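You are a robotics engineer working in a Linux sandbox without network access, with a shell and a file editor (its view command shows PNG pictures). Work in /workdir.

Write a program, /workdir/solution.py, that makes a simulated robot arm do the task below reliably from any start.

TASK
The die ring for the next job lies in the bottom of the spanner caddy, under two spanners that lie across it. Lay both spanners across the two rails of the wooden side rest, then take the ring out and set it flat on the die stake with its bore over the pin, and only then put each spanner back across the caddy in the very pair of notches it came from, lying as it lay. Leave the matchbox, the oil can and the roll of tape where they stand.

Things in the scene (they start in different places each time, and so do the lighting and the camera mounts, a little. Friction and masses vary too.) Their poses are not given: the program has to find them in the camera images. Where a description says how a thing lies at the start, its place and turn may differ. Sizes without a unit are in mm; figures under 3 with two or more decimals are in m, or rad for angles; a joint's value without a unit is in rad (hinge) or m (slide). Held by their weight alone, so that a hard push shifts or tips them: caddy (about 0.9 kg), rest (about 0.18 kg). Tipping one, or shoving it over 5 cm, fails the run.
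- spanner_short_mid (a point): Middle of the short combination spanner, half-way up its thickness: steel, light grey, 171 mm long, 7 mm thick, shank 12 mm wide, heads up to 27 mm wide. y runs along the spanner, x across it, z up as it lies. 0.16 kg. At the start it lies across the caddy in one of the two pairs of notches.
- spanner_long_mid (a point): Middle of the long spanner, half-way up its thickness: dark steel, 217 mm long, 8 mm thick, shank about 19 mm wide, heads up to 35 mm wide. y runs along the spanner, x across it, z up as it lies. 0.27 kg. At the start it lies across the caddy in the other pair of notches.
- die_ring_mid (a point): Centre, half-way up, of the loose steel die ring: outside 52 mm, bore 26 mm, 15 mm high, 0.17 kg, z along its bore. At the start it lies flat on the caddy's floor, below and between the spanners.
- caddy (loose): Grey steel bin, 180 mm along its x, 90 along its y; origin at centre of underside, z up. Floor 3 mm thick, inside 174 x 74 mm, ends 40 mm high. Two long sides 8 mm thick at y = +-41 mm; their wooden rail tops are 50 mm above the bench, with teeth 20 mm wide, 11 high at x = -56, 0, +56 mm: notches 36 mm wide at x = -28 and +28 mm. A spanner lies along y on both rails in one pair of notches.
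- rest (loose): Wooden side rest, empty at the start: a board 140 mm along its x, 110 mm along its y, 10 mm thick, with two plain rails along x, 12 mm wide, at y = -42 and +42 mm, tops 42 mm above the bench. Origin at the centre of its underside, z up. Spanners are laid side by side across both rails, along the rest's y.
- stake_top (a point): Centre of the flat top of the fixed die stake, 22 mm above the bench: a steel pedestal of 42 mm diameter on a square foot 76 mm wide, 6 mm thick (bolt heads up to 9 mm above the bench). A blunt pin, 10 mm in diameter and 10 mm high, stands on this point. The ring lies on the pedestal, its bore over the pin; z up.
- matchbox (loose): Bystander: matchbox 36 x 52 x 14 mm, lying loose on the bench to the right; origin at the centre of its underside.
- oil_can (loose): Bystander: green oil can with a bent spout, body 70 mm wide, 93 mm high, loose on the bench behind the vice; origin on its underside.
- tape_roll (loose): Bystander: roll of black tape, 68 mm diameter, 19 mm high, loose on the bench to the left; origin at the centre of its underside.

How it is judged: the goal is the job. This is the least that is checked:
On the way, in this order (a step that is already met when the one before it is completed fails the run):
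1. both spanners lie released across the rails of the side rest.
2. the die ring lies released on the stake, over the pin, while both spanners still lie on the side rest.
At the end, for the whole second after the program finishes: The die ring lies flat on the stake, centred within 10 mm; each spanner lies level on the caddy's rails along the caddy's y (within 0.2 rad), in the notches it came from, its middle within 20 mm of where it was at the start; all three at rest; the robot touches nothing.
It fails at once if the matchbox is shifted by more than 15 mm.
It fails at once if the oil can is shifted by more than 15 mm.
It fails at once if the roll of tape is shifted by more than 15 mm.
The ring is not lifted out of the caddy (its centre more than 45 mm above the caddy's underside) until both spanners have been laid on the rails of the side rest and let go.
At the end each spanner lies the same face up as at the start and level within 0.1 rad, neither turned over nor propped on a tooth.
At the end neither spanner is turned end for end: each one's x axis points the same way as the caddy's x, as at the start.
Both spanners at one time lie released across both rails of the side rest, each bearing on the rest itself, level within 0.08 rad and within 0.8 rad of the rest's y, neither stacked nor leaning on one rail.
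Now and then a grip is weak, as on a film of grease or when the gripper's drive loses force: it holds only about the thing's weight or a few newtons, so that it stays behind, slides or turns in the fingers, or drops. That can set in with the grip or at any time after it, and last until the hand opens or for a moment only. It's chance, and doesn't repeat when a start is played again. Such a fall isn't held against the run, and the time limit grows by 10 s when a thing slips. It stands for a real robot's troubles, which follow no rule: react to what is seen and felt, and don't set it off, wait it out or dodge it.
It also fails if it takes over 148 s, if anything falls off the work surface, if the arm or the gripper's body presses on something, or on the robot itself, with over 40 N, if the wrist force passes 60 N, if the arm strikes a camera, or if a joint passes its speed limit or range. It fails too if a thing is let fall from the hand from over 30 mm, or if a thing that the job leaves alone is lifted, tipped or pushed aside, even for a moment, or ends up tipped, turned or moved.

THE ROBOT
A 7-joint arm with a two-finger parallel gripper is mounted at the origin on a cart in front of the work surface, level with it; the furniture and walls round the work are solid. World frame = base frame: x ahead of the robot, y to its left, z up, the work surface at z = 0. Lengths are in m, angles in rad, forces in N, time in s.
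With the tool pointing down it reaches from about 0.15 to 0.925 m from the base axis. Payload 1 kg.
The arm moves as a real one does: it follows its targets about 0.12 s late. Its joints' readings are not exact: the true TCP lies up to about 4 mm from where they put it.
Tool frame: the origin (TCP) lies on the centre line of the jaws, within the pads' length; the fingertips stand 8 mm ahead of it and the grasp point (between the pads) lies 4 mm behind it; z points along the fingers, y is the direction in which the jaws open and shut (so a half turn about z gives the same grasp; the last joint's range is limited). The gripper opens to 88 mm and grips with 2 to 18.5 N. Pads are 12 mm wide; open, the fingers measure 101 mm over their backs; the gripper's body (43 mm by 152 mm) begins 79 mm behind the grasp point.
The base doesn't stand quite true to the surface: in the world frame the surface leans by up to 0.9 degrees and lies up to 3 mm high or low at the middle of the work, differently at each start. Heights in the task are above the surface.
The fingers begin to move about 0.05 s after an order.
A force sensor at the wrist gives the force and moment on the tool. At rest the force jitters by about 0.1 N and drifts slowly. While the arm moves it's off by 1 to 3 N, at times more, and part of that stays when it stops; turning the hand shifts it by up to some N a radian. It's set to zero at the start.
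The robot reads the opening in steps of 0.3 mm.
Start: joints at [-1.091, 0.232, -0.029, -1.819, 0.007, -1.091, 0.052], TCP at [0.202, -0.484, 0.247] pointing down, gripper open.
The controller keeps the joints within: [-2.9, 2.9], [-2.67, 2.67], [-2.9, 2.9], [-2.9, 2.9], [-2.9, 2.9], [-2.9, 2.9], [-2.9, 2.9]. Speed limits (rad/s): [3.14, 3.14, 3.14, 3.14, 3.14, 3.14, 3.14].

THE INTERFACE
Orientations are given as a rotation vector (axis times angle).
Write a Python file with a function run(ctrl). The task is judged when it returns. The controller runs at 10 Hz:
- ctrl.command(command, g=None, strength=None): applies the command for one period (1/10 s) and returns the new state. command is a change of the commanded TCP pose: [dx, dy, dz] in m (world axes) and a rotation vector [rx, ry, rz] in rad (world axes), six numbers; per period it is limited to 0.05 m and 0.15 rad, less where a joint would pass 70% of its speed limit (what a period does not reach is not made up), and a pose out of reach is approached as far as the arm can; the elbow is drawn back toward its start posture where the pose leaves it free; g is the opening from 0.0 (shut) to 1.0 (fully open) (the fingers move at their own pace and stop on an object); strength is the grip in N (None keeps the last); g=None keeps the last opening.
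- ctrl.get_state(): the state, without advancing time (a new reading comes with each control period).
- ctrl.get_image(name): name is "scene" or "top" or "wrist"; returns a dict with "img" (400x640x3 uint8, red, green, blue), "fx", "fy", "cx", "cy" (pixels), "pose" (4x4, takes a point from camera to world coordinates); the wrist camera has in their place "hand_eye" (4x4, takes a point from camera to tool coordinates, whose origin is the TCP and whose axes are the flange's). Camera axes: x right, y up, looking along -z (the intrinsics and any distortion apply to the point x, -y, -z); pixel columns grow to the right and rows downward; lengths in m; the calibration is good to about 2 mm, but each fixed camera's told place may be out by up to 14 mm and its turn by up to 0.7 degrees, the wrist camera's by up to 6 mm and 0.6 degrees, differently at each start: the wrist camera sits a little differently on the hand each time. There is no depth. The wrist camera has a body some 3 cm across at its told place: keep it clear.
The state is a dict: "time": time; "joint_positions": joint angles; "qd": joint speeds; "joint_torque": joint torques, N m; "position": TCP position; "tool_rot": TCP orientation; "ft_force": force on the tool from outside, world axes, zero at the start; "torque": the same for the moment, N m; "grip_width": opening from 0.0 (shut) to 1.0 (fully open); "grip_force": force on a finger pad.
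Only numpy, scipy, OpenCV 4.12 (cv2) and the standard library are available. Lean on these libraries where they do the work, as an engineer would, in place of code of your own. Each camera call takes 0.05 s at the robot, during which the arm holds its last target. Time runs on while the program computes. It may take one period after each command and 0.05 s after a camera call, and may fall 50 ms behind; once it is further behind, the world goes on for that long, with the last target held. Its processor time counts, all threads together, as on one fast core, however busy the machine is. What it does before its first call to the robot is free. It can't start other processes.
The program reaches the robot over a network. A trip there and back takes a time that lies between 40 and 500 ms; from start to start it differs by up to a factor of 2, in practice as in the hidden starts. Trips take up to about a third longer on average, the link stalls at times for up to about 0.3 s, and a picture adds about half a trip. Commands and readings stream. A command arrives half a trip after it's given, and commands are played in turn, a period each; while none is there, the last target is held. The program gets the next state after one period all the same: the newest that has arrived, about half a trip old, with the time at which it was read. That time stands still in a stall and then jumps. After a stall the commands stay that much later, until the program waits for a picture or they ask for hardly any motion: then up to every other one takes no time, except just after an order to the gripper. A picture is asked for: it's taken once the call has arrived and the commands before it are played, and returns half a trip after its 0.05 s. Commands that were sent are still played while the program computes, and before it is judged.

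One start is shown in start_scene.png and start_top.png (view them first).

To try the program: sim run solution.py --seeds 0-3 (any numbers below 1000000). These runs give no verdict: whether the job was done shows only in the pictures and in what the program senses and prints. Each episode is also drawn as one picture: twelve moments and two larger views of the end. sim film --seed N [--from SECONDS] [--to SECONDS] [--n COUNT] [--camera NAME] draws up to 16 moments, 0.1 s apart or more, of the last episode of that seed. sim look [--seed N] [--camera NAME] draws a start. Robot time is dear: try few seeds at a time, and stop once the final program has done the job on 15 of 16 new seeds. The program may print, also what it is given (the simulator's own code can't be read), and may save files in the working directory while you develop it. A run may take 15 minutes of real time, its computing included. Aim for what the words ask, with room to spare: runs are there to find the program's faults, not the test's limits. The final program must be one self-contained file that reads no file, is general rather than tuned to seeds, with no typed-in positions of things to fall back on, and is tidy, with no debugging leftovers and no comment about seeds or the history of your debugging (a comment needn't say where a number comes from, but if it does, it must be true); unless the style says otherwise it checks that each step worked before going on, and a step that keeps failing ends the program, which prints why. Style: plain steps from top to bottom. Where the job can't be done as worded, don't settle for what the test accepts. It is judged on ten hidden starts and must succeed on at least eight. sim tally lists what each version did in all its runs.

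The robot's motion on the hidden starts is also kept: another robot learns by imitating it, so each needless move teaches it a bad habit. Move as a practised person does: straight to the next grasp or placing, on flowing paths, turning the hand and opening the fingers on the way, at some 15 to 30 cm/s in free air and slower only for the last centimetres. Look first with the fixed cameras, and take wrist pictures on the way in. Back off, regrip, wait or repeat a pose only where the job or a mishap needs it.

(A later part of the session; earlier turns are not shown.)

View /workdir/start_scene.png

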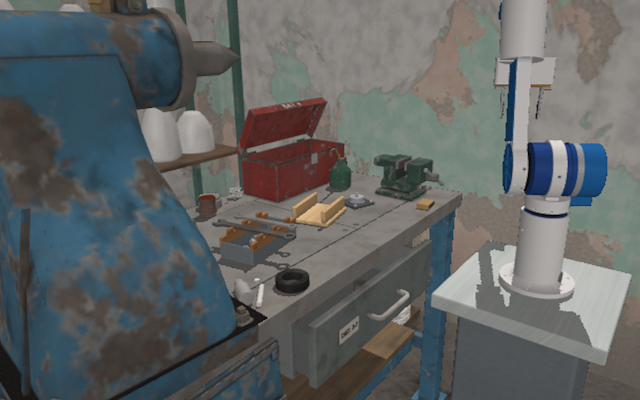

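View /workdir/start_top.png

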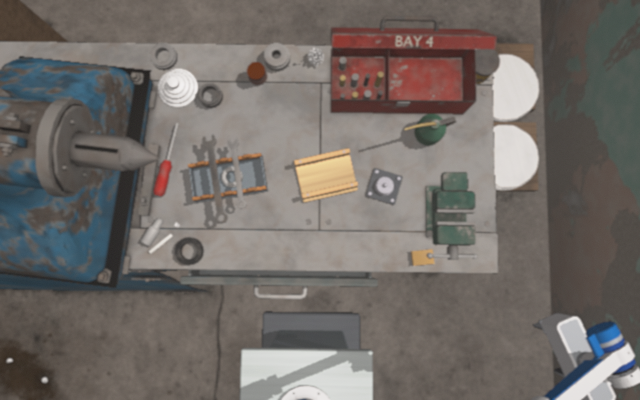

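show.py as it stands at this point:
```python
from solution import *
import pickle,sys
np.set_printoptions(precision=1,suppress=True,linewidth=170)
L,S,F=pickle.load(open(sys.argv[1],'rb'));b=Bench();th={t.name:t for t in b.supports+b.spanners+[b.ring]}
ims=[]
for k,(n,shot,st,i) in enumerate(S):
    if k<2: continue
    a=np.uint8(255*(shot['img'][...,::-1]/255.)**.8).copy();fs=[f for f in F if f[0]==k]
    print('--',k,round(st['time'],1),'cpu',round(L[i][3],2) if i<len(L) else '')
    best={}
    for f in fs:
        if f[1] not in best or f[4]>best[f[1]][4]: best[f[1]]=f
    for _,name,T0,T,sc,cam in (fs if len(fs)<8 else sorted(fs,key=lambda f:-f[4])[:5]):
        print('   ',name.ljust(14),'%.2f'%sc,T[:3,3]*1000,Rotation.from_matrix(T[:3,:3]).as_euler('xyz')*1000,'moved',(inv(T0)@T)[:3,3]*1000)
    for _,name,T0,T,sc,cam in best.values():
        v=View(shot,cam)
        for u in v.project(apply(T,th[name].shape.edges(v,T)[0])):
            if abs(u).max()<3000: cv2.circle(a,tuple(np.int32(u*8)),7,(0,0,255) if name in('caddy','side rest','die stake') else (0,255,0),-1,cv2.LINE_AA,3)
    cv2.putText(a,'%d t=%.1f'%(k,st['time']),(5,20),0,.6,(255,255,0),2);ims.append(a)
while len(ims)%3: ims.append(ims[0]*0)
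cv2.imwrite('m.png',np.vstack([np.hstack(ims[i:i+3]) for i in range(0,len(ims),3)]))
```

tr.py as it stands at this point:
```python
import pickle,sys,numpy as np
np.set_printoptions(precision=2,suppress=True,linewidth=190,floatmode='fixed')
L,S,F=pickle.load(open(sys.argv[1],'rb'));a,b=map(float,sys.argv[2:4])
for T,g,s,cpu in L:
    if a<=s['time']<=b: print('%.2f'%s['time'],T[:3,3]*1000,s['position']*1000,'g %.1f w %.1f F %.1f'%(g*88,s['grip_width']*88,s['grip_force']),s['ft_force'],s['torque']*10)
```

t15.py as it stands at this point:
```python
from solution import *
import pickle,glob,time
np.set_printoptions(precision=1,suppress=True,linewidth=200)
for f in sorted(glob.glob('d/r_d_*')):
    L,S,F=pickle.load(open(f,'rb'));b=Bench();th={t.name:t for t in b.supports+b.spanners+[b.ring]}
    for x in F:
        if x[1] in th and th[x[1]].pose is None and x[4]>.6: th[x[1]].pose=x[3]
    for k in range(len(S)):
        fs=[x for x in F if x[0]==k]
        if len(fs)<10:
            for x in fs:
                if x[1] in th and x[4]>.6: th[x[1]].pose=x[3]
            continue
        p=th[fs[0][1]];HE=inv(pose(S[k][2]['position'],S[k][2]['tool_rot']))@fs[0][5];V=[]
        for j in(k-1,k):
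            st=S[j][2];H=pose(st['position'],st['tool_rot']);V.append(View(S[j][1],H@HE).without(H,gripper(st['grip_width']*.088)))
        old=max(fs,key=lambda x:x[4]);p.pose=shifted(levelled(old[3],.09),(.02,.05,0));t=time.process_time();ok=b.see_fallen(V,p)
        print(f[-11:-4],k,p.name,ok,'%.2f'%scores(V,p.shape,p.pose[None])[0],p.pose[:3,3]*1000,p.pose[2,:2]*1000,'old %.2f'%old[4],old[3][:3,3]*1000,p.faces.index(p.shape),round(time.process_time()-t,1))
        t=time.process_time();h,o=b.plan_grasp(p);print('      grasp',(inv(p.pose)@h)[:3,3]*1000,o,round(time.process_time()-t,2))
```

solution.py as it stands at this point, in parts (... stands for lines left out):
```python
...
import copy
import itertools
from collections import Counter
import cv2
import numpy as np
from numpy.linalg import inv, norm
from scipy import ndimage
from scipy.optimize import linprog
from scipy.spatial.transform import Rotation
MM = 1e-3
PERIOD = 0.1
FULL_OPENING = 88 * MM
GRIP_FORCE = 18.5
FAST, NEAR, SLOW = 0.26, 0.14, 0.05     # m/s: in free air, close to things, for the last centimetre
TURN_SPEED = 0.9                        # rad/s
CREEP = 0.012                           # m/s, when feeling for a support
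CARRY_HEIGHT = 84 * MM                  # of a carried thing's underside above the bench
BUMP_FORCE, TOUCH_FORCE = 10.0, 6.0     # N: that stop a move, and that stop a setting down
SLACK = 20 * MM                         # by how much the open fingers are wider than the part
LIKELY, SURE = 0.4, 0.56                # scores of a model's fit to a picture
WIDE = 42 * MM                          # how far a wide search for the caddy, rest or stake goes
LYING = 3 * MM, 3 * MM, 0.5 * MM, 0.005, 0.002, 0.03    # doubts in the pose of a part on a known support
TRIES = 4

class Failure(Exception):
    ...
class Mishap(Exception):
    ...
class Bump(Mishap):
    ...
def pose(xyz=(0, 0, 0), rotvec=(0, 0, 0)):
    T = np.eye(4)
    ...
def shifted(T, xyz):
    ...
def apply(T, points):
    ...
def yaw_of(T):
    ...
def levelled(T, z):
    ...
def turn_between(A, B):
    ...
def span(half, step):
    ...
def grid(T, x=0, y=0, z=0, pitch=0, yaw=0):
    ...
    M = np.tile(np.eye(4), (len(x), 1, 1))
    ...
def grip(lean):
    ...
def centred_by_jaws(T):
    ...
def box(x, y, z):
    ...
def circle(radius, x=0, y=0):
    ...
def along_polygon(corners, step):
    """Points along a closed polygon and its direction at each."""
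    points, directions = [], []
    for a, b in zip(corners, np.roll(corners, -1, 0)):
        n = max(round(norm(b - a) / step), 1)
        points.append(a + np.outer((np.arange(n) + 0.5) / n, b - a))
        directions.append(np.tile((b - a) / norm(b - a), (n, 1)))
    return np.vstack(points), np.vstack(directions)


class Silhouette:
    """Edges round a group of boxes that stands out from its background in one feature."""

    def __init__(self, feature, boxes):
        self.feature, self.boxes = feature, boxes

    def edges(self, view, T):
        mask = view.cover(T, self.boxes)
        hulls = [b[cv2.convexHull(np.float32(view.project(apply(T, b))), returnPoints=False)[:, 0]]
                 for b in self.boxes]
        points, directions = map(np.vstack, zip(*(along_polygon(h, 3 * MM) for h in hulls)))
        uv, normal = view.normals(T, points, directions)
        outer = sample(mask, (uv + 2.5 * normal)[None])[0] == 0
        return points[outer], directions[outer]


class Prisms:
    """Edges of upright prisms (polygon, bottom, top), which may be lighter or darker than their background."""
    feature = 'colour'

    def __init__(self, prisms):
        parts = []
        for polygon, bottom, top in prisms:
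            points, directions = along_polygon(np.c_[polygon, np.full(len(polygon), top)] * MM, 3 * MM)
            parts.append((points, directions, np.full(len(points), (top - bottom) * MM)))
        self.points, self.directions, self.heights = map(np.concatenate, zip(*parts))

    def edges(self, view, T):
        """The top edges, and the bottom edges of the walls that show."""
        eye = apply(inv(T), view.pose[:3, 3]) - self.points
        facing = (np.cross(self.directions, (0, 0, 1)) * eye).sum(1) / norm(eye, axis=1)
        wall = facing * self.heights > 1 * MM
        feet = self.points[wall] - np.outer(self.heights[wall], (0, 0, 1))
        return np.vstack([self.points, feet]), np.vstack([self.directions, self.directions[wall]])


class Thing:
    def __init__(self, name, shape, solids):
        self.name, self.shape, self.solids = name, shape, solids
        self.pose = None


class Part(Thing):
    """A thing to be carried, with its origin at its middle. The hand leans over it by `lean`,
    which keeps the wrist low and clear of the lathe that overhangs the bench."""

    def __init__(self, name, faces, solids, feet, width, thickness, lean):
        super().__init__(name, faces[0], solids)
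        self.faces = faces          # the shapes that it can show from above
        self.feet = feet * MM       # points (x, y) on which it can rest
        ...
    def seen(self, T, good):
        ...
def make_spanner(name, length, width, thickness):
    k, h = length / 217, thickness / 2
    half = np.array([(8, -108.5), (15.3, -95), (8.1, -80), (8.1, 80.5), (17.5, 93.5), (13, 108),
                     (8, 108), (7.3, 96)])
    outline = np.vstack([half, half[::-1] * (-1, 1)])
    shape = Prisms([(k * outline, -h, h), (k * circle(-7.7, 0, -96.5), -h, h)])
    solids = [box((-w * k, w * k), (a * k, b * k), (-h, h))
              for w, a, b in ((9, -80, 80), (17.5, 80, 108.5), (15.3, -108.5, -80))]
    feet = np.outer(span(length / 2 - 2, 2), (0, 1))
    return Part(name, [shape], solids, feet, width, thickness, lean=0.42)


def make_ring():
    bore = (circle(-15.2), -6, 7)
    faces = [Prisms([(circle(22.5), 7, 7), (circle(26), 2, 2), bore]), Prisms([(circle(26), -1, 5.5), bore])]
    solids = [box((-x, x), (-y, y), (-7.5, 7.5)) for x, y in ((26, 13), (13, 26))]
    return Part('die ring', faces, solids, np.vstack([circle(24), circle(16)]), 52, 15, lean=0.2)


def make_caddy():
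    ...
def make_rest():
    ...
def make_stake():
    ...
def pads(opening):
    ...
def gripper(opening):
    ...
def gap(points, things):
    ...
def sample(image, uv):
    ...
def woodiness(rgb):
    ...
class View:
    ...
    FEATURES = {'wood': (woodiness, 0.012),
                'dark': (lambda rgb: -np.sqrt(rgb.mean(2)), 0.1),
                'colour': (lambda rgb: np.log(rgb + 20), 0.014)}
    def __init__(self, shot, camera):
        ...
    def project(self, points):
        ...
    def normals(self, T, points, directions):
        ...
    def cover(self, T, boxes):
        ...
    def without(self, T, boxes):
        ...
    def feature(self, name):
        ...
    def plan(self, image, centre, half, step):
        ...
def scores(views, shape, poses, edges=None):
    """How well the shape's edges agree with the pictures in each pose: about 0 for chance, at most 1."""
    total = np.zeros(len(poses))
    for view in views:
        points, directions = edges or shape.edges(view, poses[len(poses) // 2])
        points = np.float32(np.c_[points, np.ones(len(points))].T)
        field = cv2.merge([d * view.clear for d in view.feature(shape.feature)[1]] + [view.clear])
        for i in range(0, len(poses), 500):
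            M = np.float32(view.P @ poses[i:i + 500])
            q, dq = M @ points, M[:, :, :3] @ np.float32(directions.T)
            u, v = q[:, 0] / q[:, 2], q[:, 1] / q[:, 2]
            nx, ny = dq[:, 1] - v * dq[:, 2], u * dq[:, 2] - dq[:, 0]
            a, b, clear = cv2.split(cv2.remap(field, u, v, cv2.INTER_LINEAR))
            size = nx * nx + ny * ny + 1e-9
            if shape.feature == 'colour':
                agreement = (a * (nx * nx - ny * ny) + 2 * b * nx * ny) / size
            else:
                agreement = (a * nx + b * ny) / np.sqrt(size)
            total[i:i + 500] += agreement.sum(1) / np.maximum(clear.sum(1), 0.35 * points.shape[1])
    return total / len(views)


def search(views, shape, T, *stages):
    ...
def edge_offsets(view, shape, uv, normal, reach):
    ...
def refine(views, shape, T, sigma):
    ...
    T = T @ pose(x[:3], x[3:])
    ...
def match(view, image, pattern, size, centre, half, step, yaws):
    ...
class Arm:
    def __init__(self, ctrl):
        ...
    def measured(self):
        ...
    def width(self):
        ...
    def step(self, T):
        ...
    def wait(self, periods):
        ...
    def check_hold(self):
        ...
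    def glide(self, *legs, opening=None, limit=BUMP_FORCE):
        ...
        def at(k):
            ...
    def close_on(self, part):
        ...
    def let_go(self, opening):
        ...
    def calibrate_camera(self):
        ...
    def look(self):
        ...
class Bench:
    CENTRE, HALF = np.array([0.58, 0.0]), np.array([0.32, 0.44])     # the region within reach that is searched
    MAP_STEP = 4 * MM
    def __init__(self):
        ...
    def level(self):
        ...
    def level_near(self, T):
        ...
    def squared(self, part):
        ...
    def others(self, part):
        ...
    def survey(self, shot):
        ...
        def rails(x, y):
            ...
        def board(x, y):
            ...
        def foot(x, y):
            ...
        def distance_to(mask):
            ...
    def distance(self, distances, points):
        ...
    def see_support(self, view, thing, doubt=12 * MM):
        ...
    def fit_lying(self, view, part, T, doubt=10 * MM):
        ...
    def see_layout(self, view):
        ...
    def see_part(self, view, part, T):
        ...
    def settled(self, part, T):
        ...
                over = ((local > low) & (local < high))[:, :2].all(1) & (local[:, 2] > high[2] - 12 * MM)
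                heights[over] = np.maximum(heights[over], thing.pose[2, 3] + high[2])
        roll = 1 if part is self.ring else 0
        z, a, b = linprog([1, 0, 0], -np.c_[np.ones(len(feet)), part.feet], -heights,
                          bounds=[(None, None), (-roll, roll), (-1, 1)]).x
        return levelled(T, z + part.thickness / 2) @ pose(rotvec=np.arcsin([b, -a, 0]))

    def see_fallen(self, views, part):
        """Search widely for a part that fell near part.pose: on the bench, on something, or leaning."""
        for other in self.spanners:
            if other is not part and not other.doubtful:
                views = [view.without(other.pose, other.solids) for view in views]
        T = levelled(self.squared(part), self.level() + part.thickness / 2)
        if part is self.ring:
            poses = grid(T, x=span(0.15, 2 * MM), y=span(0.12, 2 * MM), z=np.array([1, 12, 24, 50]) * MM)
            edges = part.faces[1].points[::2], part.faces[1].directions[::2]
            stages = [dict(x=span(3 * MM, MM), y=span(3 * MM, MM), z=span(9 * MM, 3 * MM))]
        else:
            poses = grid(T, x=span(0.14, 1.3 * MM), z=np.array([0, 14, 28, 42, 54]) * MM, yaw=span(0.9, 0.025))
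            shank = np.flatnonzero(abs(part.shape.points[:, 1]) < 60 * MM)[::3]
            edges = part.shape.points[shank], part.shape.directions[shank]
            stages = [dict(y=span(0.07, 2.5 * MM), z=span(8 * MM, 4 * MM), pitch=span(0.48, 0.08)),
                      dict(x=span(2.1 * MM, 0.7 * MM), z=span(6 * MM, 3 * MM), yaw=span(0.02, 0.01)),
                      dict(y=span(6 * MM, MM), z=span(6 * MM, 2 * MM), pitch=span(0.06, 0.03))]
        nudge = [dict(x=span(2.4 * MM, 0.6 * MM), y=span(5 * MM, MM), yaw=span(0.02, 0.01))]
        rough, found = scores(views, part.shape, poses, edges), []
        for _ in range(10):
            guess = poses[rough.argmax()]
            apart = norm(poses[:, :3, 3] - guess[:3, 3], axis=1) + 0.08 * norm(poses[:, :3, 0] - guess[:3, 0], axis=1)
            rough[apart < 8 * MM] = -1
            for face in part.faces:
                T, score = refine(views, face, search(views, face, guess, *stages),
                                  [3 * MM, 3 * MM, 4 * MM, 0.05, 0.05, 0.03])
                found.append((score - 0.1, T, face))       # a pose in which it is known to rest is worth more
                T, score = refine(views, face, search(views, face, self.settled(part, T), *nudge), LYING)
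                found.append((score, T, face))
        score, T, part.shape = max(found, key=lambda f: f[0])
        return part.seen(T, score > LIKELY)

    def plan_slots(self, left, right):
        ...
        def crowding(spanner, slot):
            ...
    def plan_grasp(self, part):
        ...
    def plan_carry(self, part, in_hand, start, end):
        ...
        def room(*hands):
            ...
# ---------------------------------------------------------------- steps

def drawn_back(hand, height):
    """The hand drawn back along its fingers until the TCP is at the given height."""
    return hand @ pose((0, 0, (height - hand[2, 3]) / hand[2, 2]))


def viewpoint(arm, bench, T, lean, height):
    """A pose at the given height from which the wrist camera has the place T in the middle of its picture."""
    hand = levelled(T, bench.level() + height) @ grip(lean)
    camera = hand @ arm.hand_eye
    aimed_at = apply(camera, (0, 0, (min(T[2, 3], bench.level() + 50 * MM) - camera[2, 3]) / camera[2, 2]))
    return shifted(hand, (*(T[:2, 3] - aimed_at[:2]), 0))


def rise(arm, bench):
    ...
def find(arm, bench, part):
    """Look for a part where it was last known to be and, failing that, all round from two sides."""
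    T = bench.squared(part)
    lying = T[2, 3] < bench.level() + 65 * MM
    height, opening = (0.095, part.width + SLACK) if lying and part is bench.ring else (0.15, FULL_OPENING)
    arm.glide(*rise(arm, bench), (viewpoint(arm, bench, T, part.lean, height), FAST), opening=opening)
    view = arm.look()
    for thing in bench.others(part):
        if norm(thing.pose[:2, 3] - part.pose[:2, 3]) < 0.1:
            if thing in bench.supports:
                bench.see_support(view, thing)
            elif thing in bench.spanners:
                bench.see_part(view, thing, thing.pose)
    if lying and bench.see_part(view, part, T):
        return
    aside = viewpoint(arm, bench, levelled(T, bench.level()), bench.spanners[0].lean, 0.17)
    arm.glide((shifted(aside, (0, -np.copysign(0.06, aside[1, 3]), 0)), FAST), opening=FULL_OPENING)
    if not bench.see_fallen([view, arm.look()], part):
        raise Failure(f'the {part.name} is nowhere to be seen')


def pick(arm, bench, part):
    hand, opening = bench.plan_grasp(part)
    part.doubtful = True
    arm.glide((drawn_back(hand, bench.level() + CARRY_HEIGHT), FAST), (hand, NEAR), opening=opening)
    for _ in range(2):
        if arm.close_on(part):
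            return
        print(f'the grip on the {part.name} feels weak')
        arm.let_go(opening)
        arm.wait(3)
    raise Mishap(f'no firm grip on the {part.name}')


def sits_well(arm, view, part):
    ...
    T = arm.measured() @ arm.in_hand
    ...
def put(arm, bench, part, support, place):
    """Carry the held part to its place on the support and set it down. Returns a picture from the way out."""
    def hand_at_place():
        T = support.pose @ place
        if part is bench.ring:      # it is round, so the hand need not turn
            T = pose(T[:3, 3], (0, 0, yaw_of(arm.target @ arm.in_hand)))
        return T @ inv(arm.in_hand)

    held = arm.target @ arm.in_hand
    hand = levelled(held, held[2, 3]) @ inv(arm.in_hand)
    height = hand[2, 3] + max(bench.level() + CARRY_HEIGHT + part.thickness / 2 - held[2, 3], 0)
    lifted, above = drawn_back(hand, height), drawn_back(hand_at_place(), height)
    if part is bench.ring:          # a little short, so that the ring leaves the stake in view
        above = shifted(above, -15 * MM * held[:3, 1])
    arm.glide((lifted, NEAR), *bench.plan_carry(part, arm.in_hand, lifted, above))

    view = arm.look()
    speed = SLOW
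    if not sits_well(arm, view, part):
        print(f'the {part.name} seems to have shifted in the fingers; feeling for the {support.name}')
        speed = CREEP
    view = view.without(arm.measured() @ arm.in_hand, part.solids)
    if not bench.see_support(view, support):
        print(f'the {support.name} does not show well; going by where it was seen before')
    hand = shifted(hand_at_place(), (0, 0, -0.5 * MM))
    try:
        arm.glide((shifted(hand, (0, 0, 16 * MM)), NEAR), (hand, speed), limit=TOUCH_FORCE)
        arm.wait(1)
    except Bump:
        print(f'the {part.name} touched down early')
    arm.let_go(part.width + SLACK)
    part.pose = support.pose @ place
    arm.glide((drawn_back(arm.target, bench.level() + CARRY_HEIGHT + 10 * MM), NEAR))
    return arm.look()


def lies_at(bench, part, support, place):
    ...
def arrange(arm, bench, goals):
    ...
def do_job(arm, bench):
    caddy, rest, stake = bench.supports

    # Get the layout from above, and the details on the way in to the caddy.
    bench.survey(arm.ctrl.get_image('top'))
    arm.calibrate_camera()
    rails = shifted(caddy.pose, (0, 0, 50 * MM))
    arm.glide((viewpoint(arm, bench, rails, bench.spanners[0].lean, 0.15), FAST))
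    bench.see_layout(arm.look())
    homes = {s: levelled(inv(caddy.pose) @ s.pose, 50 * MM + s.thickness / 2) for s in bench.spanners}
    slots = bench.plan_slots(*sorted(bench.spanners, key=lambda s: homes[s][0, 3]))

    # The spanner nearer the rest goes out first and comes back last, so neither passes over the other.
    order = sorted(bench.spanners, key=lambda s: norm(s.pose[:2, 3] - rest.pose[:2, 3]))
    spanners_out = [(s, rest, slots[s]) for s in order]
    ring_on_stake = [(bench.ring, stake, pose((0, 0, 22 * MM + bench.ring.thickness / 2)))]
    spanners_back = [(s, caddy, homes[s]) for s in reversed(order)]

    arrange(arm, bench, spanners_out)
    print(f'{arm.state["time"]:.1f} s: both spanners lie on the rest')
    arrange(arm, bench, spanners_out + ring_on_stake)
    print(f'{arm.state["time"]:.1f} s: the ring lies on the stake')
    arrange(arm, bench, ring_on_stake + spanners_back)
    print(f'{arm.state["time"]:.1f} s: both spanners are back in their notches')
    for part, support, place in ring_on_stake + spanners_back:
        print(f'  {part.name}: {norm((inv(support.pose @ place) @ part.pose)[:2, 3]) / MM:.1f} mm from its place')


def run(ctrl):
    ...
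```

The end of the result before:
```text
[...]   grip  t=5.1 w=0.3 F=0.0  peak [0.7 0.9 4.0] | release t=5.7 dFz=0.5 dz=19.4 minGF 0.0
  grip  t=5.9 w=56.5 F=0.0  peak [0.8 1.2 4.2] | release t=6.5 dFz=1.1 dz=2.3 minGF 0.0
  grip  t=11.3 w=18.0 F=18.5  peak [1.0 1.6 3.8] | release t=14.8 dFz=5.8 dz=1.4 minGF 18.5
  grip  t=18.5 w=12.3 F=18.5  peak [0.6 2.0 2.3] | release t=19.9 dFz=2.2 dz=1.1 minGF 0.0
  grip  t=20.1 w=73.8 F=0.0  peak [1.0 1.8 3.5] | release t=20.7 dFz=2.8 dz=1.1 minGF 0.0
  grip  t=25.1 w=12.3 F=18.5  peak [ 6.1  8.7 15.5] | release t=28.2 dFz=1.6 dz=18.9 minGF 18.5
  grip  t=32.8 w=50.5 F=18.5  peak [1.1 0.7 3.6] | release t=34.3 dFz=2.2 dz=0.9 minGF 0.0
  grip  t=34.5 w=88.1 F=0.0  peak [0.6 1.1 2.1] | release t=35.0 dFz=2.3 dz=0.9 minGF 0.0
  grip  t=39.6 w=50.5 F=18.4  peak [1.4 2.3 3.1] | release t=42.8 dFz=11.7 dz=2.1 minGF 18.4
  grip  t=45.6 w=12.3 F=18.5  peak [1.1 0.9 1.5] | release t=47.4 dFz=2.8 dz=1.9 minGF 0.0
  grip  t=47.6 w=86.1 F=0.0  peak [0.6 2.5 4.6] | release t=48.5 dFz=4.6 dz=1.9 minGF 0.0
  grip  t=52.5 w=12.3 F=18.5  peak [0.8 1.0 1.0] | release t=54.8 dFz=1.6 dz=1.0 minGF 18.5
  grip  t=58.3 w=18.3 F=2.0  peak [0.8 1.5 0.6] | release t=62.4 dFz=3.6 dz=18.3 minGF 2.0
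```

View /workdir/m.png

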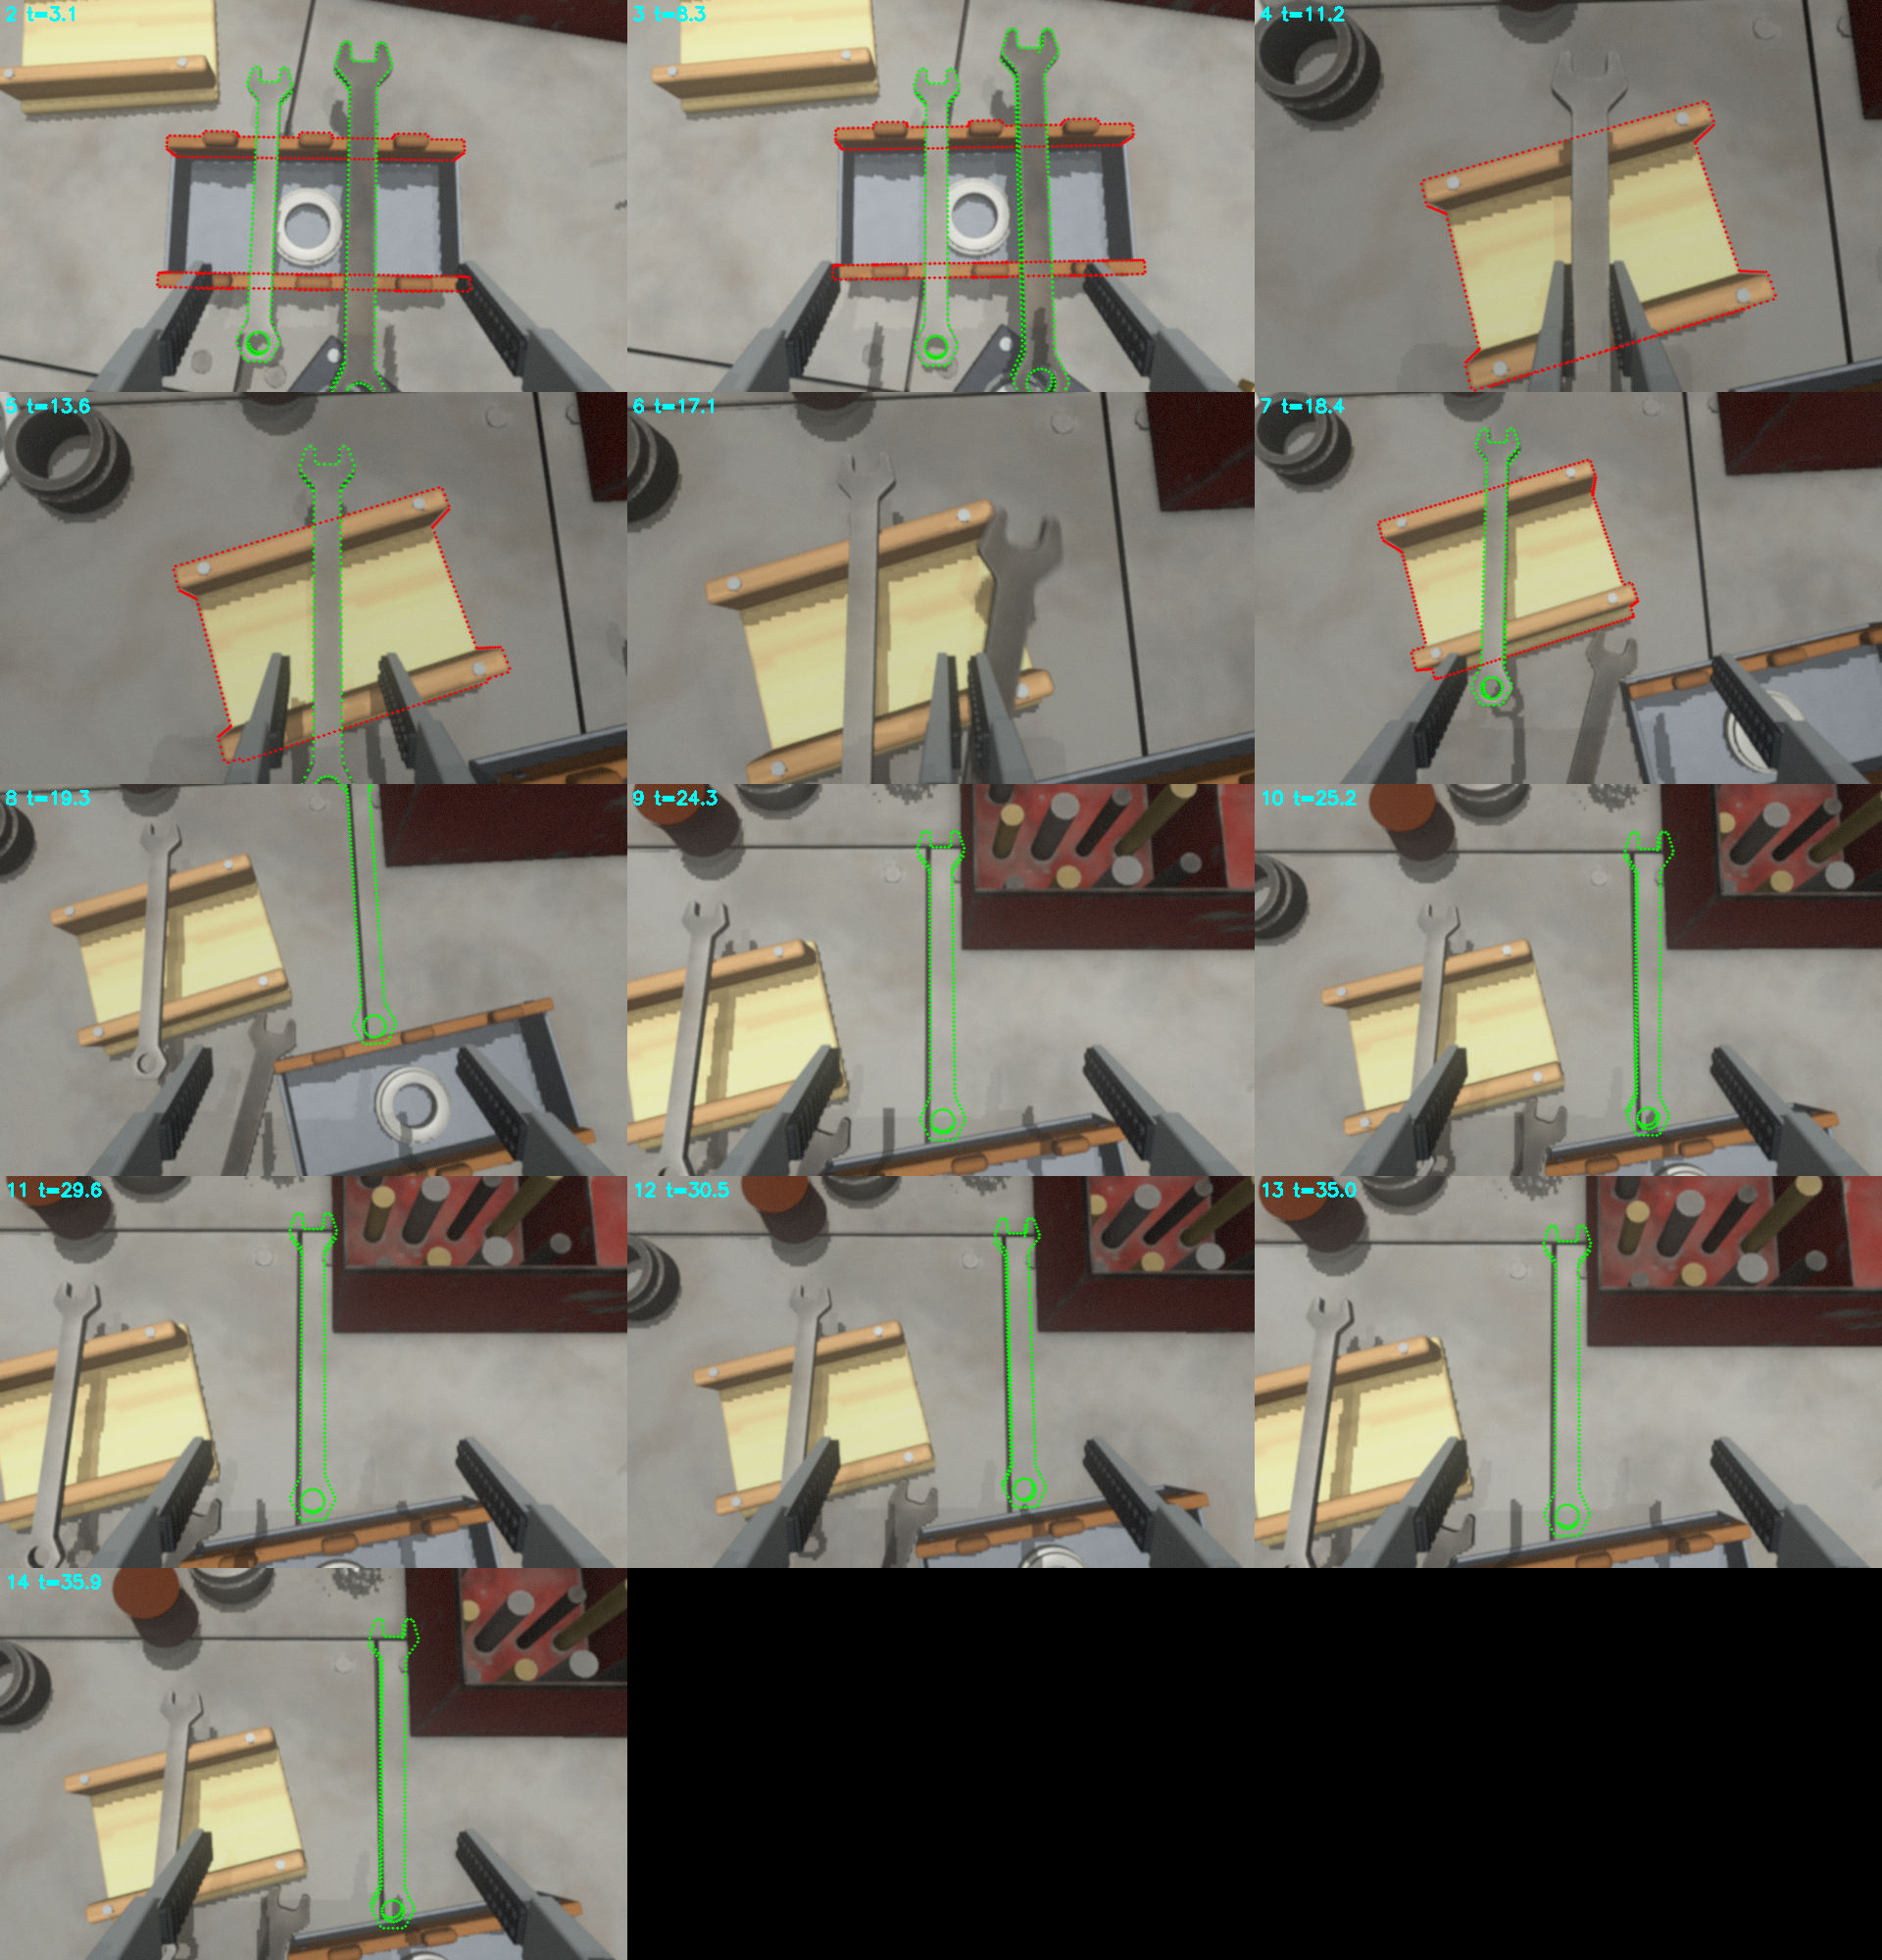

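```bash
cd /workdir; python3 - <<'E'
s=open('solution.py').read()
def rep(a,b):
    global s
    assert s.count(a)==1,(s.count(a),a); s=s.replace(a,b)
def between(a,b,new):
    global s
    i=s.index(a);j=s.index(b,i) if b else len(s); s=s[:i]+new+s[j:]
rep("    total = np.zeros(len(poses))\n","    total, count = np.zeros((2, len(poses)))\n")
rep("""            total[i:i + 500] += agreement.sum(1) / np.maximum(clear.sum(1), 0.35 * points.shape[1])
    return total / len(views)""","""            total[i:i + 500] += agreement.mean(1)
            count[i:i + 500] += clear.mean(1)
    return total / np.maximum(count, 0.35 * len(views))""")
rep('''views, part):
        """Search widely for a part that fell near part.pose: on''','''views, part, near):
        """Search widely for a part that fell near the given pose: on''')
rep("T = levelled(self.squared(part), self.level() + part.thickness / 2)","T = levelled(near, self.level() + part.thickness / 2)")
rep("""        score, T, part.shape = max(found, key=lambda f: f[0])
        return part.seen(T, score > LIKELY)""","""        _, T, face = max(found, key=lambda f: f[0])
        if part.seen(T, scores(views, face, T[None])[0] > SURE):
            part.shape, part.fallen = face, True
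        return not part.doubtful""")
rep("""last seen

    def seen""","""last seen
        self.fallen = False         # set when it does not lie where it was put

    def seen""")
rep("""    return shifted(hand, (*(T[:2, 3] - aimed_at[:2]), 0))
""","""    hand = shifted(hand, (*(T[:2, 3] - aimed_at[:2]), 0))
    wrist = apply(hand, (0, 0, -WRIST_LENGTH))
    if wrist[0] > HEADROOM[0] and wrist[2] > HEADROOM[2]:
        hand = shifted(hand, (0, min(HEADROOM[1] - wrist[1], 0), 0))
    return hand
""")
rep("BUMP_FORCE, TOUCH","WRIST_LENGTH = 0.27                     # from the TCP back to the wrist joint\nHEADROOM = 0.47, 0.14, 0.375            # the lathe overhangs the bench: no wrist beyond all of this x, y and z\nBUMP_FORCE, TOUCH")
rep("def viewpoint(arm, bench, T, lean, height):","def viewpoint(arm, bench, T, height, lean=LEAN):")
rep("thickness, lean=0.42)","thickness, LEAN)")
rep("52, 15, lean=0.2)","52, 15, RING_LEAN)")
rep("WRIST_LENGTH = ","LEAN, RING_LEAN = 0.42, 0.2             # rad; a leaning hand keeps the wrist low and away from the lathe\nWRIST_LENGTH = ")
rep('''with its origin at its middle. The hand leans over it by `lean`,
    which keeps the wrist low and clear of the lathe that overhangs the bench."""''','''with its origin at its middle."""''')
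rep("viewpoint(arm, bench, rails, bench.spanners[0].lean, 0.15)","viewpoint(arm, bench, rails, 0.15)")
between("    height, opening = (0.095","    view = arm.look()\n    for thing",'''    if lying and part is bench.ring:
        above, opening = viewpoint(arm, bench, T, 0.095, RING_LEAN), part.width + SLACK
    else:
        above, opening = viewpoint(arm, bench, T, 0.15), FULL_OPENING
    arm.glide(*rise(arm, bench), (above, FAST), opening=opening)
''')
between("    aside = viewpoint(","def pick(",'''    inwards = -np.sign(T[1, 3])
    for dx, dy in ((0, 0.06), (-0.11, 0), (0, 0.18), (0.1, 0), (0, -0.15)):
        xy = np.clip(T[:2, 3] + (dx, inwards * dy), bench.CENTRE - 0.6 * bench.HALF, bench.CENTRE + 0.6 * bench.HALF)
        spot = pose((*xy, bench.level()), (0, 0, yaw_of(T)))
        arm.glide((viewpoint(arm, bench, spot, 0.17), FAST), opening=FULL_OPENING)
        if bench.see_fallen([view, arm.look()], part, spot):
            return
    raise Failure(f'the {part.name} is nowhere to be seen')


''')
rep("and, failing that, all round from two sides.","and, failing that, in the places round about.")
rep("""    arm.glide((drawn_back(hand, bench.level() + CARRY_HEIGHT), FAST), (hand, NEAR), opening=opening)
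""","""    above = drawn_back(hand, bench.level() + CARRY_HEIGHT)
    arm.glide(*rise(arm, bench), (above, FAST), (hand, SLOW if part.fallen else NEAR), opening=opening)
""")
rep("    part.pose = support.pose @ place\n","    part.pose, part.fallen = support.pose @ place, False\n")
open('solution.py','w').write(s)
E
sed -i "s/d\/r_d_\*/d\/r_[de]_*/; s/b.see_fallen(V,p)/b.see_fallen(V,p,b.squared(p))/" t15.py; python3 t15.py 2>&1 | grep -v grasp;  python3 show.py d/r_e_865_297.pkl >/dev/null; python3 -c "
import cv2;a=cv2.imread('m.png');cv2.imwrite('m.png',a[400:1600])"; python3 tr.py d/r_e_865_297.pkl 24.6 25.8
```

View /workdir/m.png

```text
100_199 4 long spanner True 0.77 [565.9 -52.7   4.6] [-0.1  0.6] old 0.75 [565.6 -52.7   6.4] 0 1.8
100_199 8 short spanner True 0.73 [596.   44.7  54.1] [0.  0.4] old 0.73 [596.   44.8  53.6] 0 1.5
100_199 16 short spanner True 0.72 [584.1  -7.3  53.4] [-0.1  0.7] old 0.73 [584.1  -6.9  54.6] 0 1.5
100_199 20 long spanner True 0.83 [559.  -38.9   4.5] [ 0.  -0.4] old 0.83 [559.4 -39.1   3.9] 0 1.7
811_378 4 long spanner True 0.80 [544.4 -42.9  -1. ] [0.1 0.7] old 0.82 [544.7 -42.5   0.4] 0 1.9
811_378 8 short spanner True 0.66 [ 548.1 -121.4   47.7] [0.1 1. ] old 0.65 [ 547.8 -120.9   49.8] 0 1.6
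811_378 13 die ring True 0.83 [511.6 -38.3   7.5] [-203.1   18.7] old 0.71 [511.6 -37.8  13.3] 1 1.3
811_378 18 short spanner True 0.85 [537.4  93.6  -1.3] [0.1 0.4] old 0.83 [536.6  91.7   3.6] 0 1.9
811_378 22 long spanner True 0.83 [494.4 137.   46.7] [-37.2  40.6] old 0.82 [493.5 135.6  53.5] 0 2.1
865_297 4 long spanner True 0.74 [ 583.2 -129.5   52.1] [0.  0.2] old 0.77 [ 581.2 -129.3   53.7] 0 1.8
865_297 8 short spanner True 0.64 [545.5   1.3   1.8] [-0.1  0.4] old 0.67 [545.6   1.2  -1.3] 0 1.5
865_297 14 die ring True 0.89 [ 463.6 -124.9    5.7] [0.1 0.5] old 0.89 [ 463.9 -125.6    3.6] 0 1.3
865_297 19 short spanner True 0.73 [ 574.1 -127.5   52.3] [0.1 1.1] old 0.73 [ 574.2 -127.5   52.3] 0 1.7
873_239 7 long spanner True 0.74 [570.2  -6.2   4.3] [-0.  -0.3] old 0.76 [572.1  -5.7   1.1] 0 1.8
873_239 12 die ring True 0.87 [486.4 -73.1   7.5] [-0.  -0.2] old 0.89 [486.4 -73.3   6. ] 0 1.2
873_239 16 long spanner True 0.76 [ 590.3 -112.    56.2] [ 0.1 -0.3] old 0.77 [ 590.4 -112.    56. ] 0 2.0
Traceback (most recent call last):
  File "/workdir/t15.py", line 17, in <module>
    old=max(fs,key=lambda x:x[4]);p.pose=shifted(levelled(old[3],.09),(.02,.05,0));t=time.process_time();ok=b.see_fallen(V,p,b.squared(p))
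                                                                                                            ~~~~~~~~~~~~^^^^^^^^^^^^^^^^^^
  File "/workdir/solution.py", line 677, in see_fallen
    T, score = refine(views, face, search(views, face, self.settled(part, T), *nudge), LYING)
                                                       ~~~~~~~~~~~~^^^^^^^^^
  File "/workdir/solution.py", line 638, in settled
    heights = np.full(len(feet), self.level_near(T))
                                 ~~~~~~~~~~~~~~~^^^
  File "/workdir/solution.py", line 529, in level_near
    places = np.array([t.pose[:3, 3] for t in self.supports])
                       ~~~~~~^^^^^^^
TypeError: 'NoneType' object is not subscriptable
24.62 [539.50   1.55  61.32] [536.97   0.47  75.55] g 32.0 w 31.9 F 0.0 [ 0.26 -0.59  0.96] [ 0.03  0.05 -0.02]
24.72 [541.14   1.47  44.97] [539.26   0.28  60.16] g 32.0 w 31.9 F 0.0 [-0.64 -0.30 -0.24] [-0.10  0.37 -0.07]
24.81 [542.78   1.39  28.62] [542.11   0.67  46.12] g 32.0 w 31.9 F 0.0 [ 0.72 -1.09  1.10] [0.02 0.20 0.13]
24.92 [544.11   1.33  15.35] [543.49   1.02  29.06] g 32.0 w 31.9 F 0.0 [-0.39  0.13  0.96] [ 0.05  0.39 -0.01]
25.02 [544.75   1.30   8.99] [544.02   1.08  16.65] g 32.0 w 31.9 F 0.0 [ 0.23 -0.23 -0.71] [ 0.07  0.25 -0.05]
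25.12 [544.83   1.29   8.18] [544.39   1.04  10.44] g 0.0 w 31.9 F 0.3 [-0.31  0.10  0.78] [ 0.06  0.36 -0.14]
25.22 [544.83   1.29   8.18] [544.75   4.27   9.73] g 0.0 w 24.6 F 8.1 [-5.39  7.65 16.58] [16.00  7.81  2.10]
25.32 [544.83   1.29   8.18] [546.37   4.67   9.85] g 0.0 w 12.3 F 23.8 [-1.47  2.85  9.20] [6.89 1.35 0.54]
25.42 [544.83   1.29   8.18] [546.44   4.48   9.83] g 0.0 w 12.3 F 24.2 [-3.67  3.72 11.03] [8.13 4.45 0.83]
25.52 [544.75   1.30   8.95] [546.44   4.46   9.86] g 0.0 w 12.3 F 23.3 [-2.37  3.53  8.22] [7.62 2.76 0.42]
25.62 [544.12   1.33  14.97] [545.53   3.37  10.64] g 0.0 w 12.3 F 18.5 [ 0.11 -0.58 -1.28] [-0.19 -0.09 -0.07]
25.72 [542.82   1.39  27.55] [542.44   2.37  16.02] g 0.0 w 12.3 F 18.5 [-0.37 -0.17 -1.15] [ 0.32  0.80 -0.02]
Traceback (most recent call last):
  File "/workdir/show.py", line 17, in <module>
    for u in v.project(apply(T,th[name].shape.edges(v,T)[0])):
                               ~~^^^^^^
KeyError: 'pads'
```

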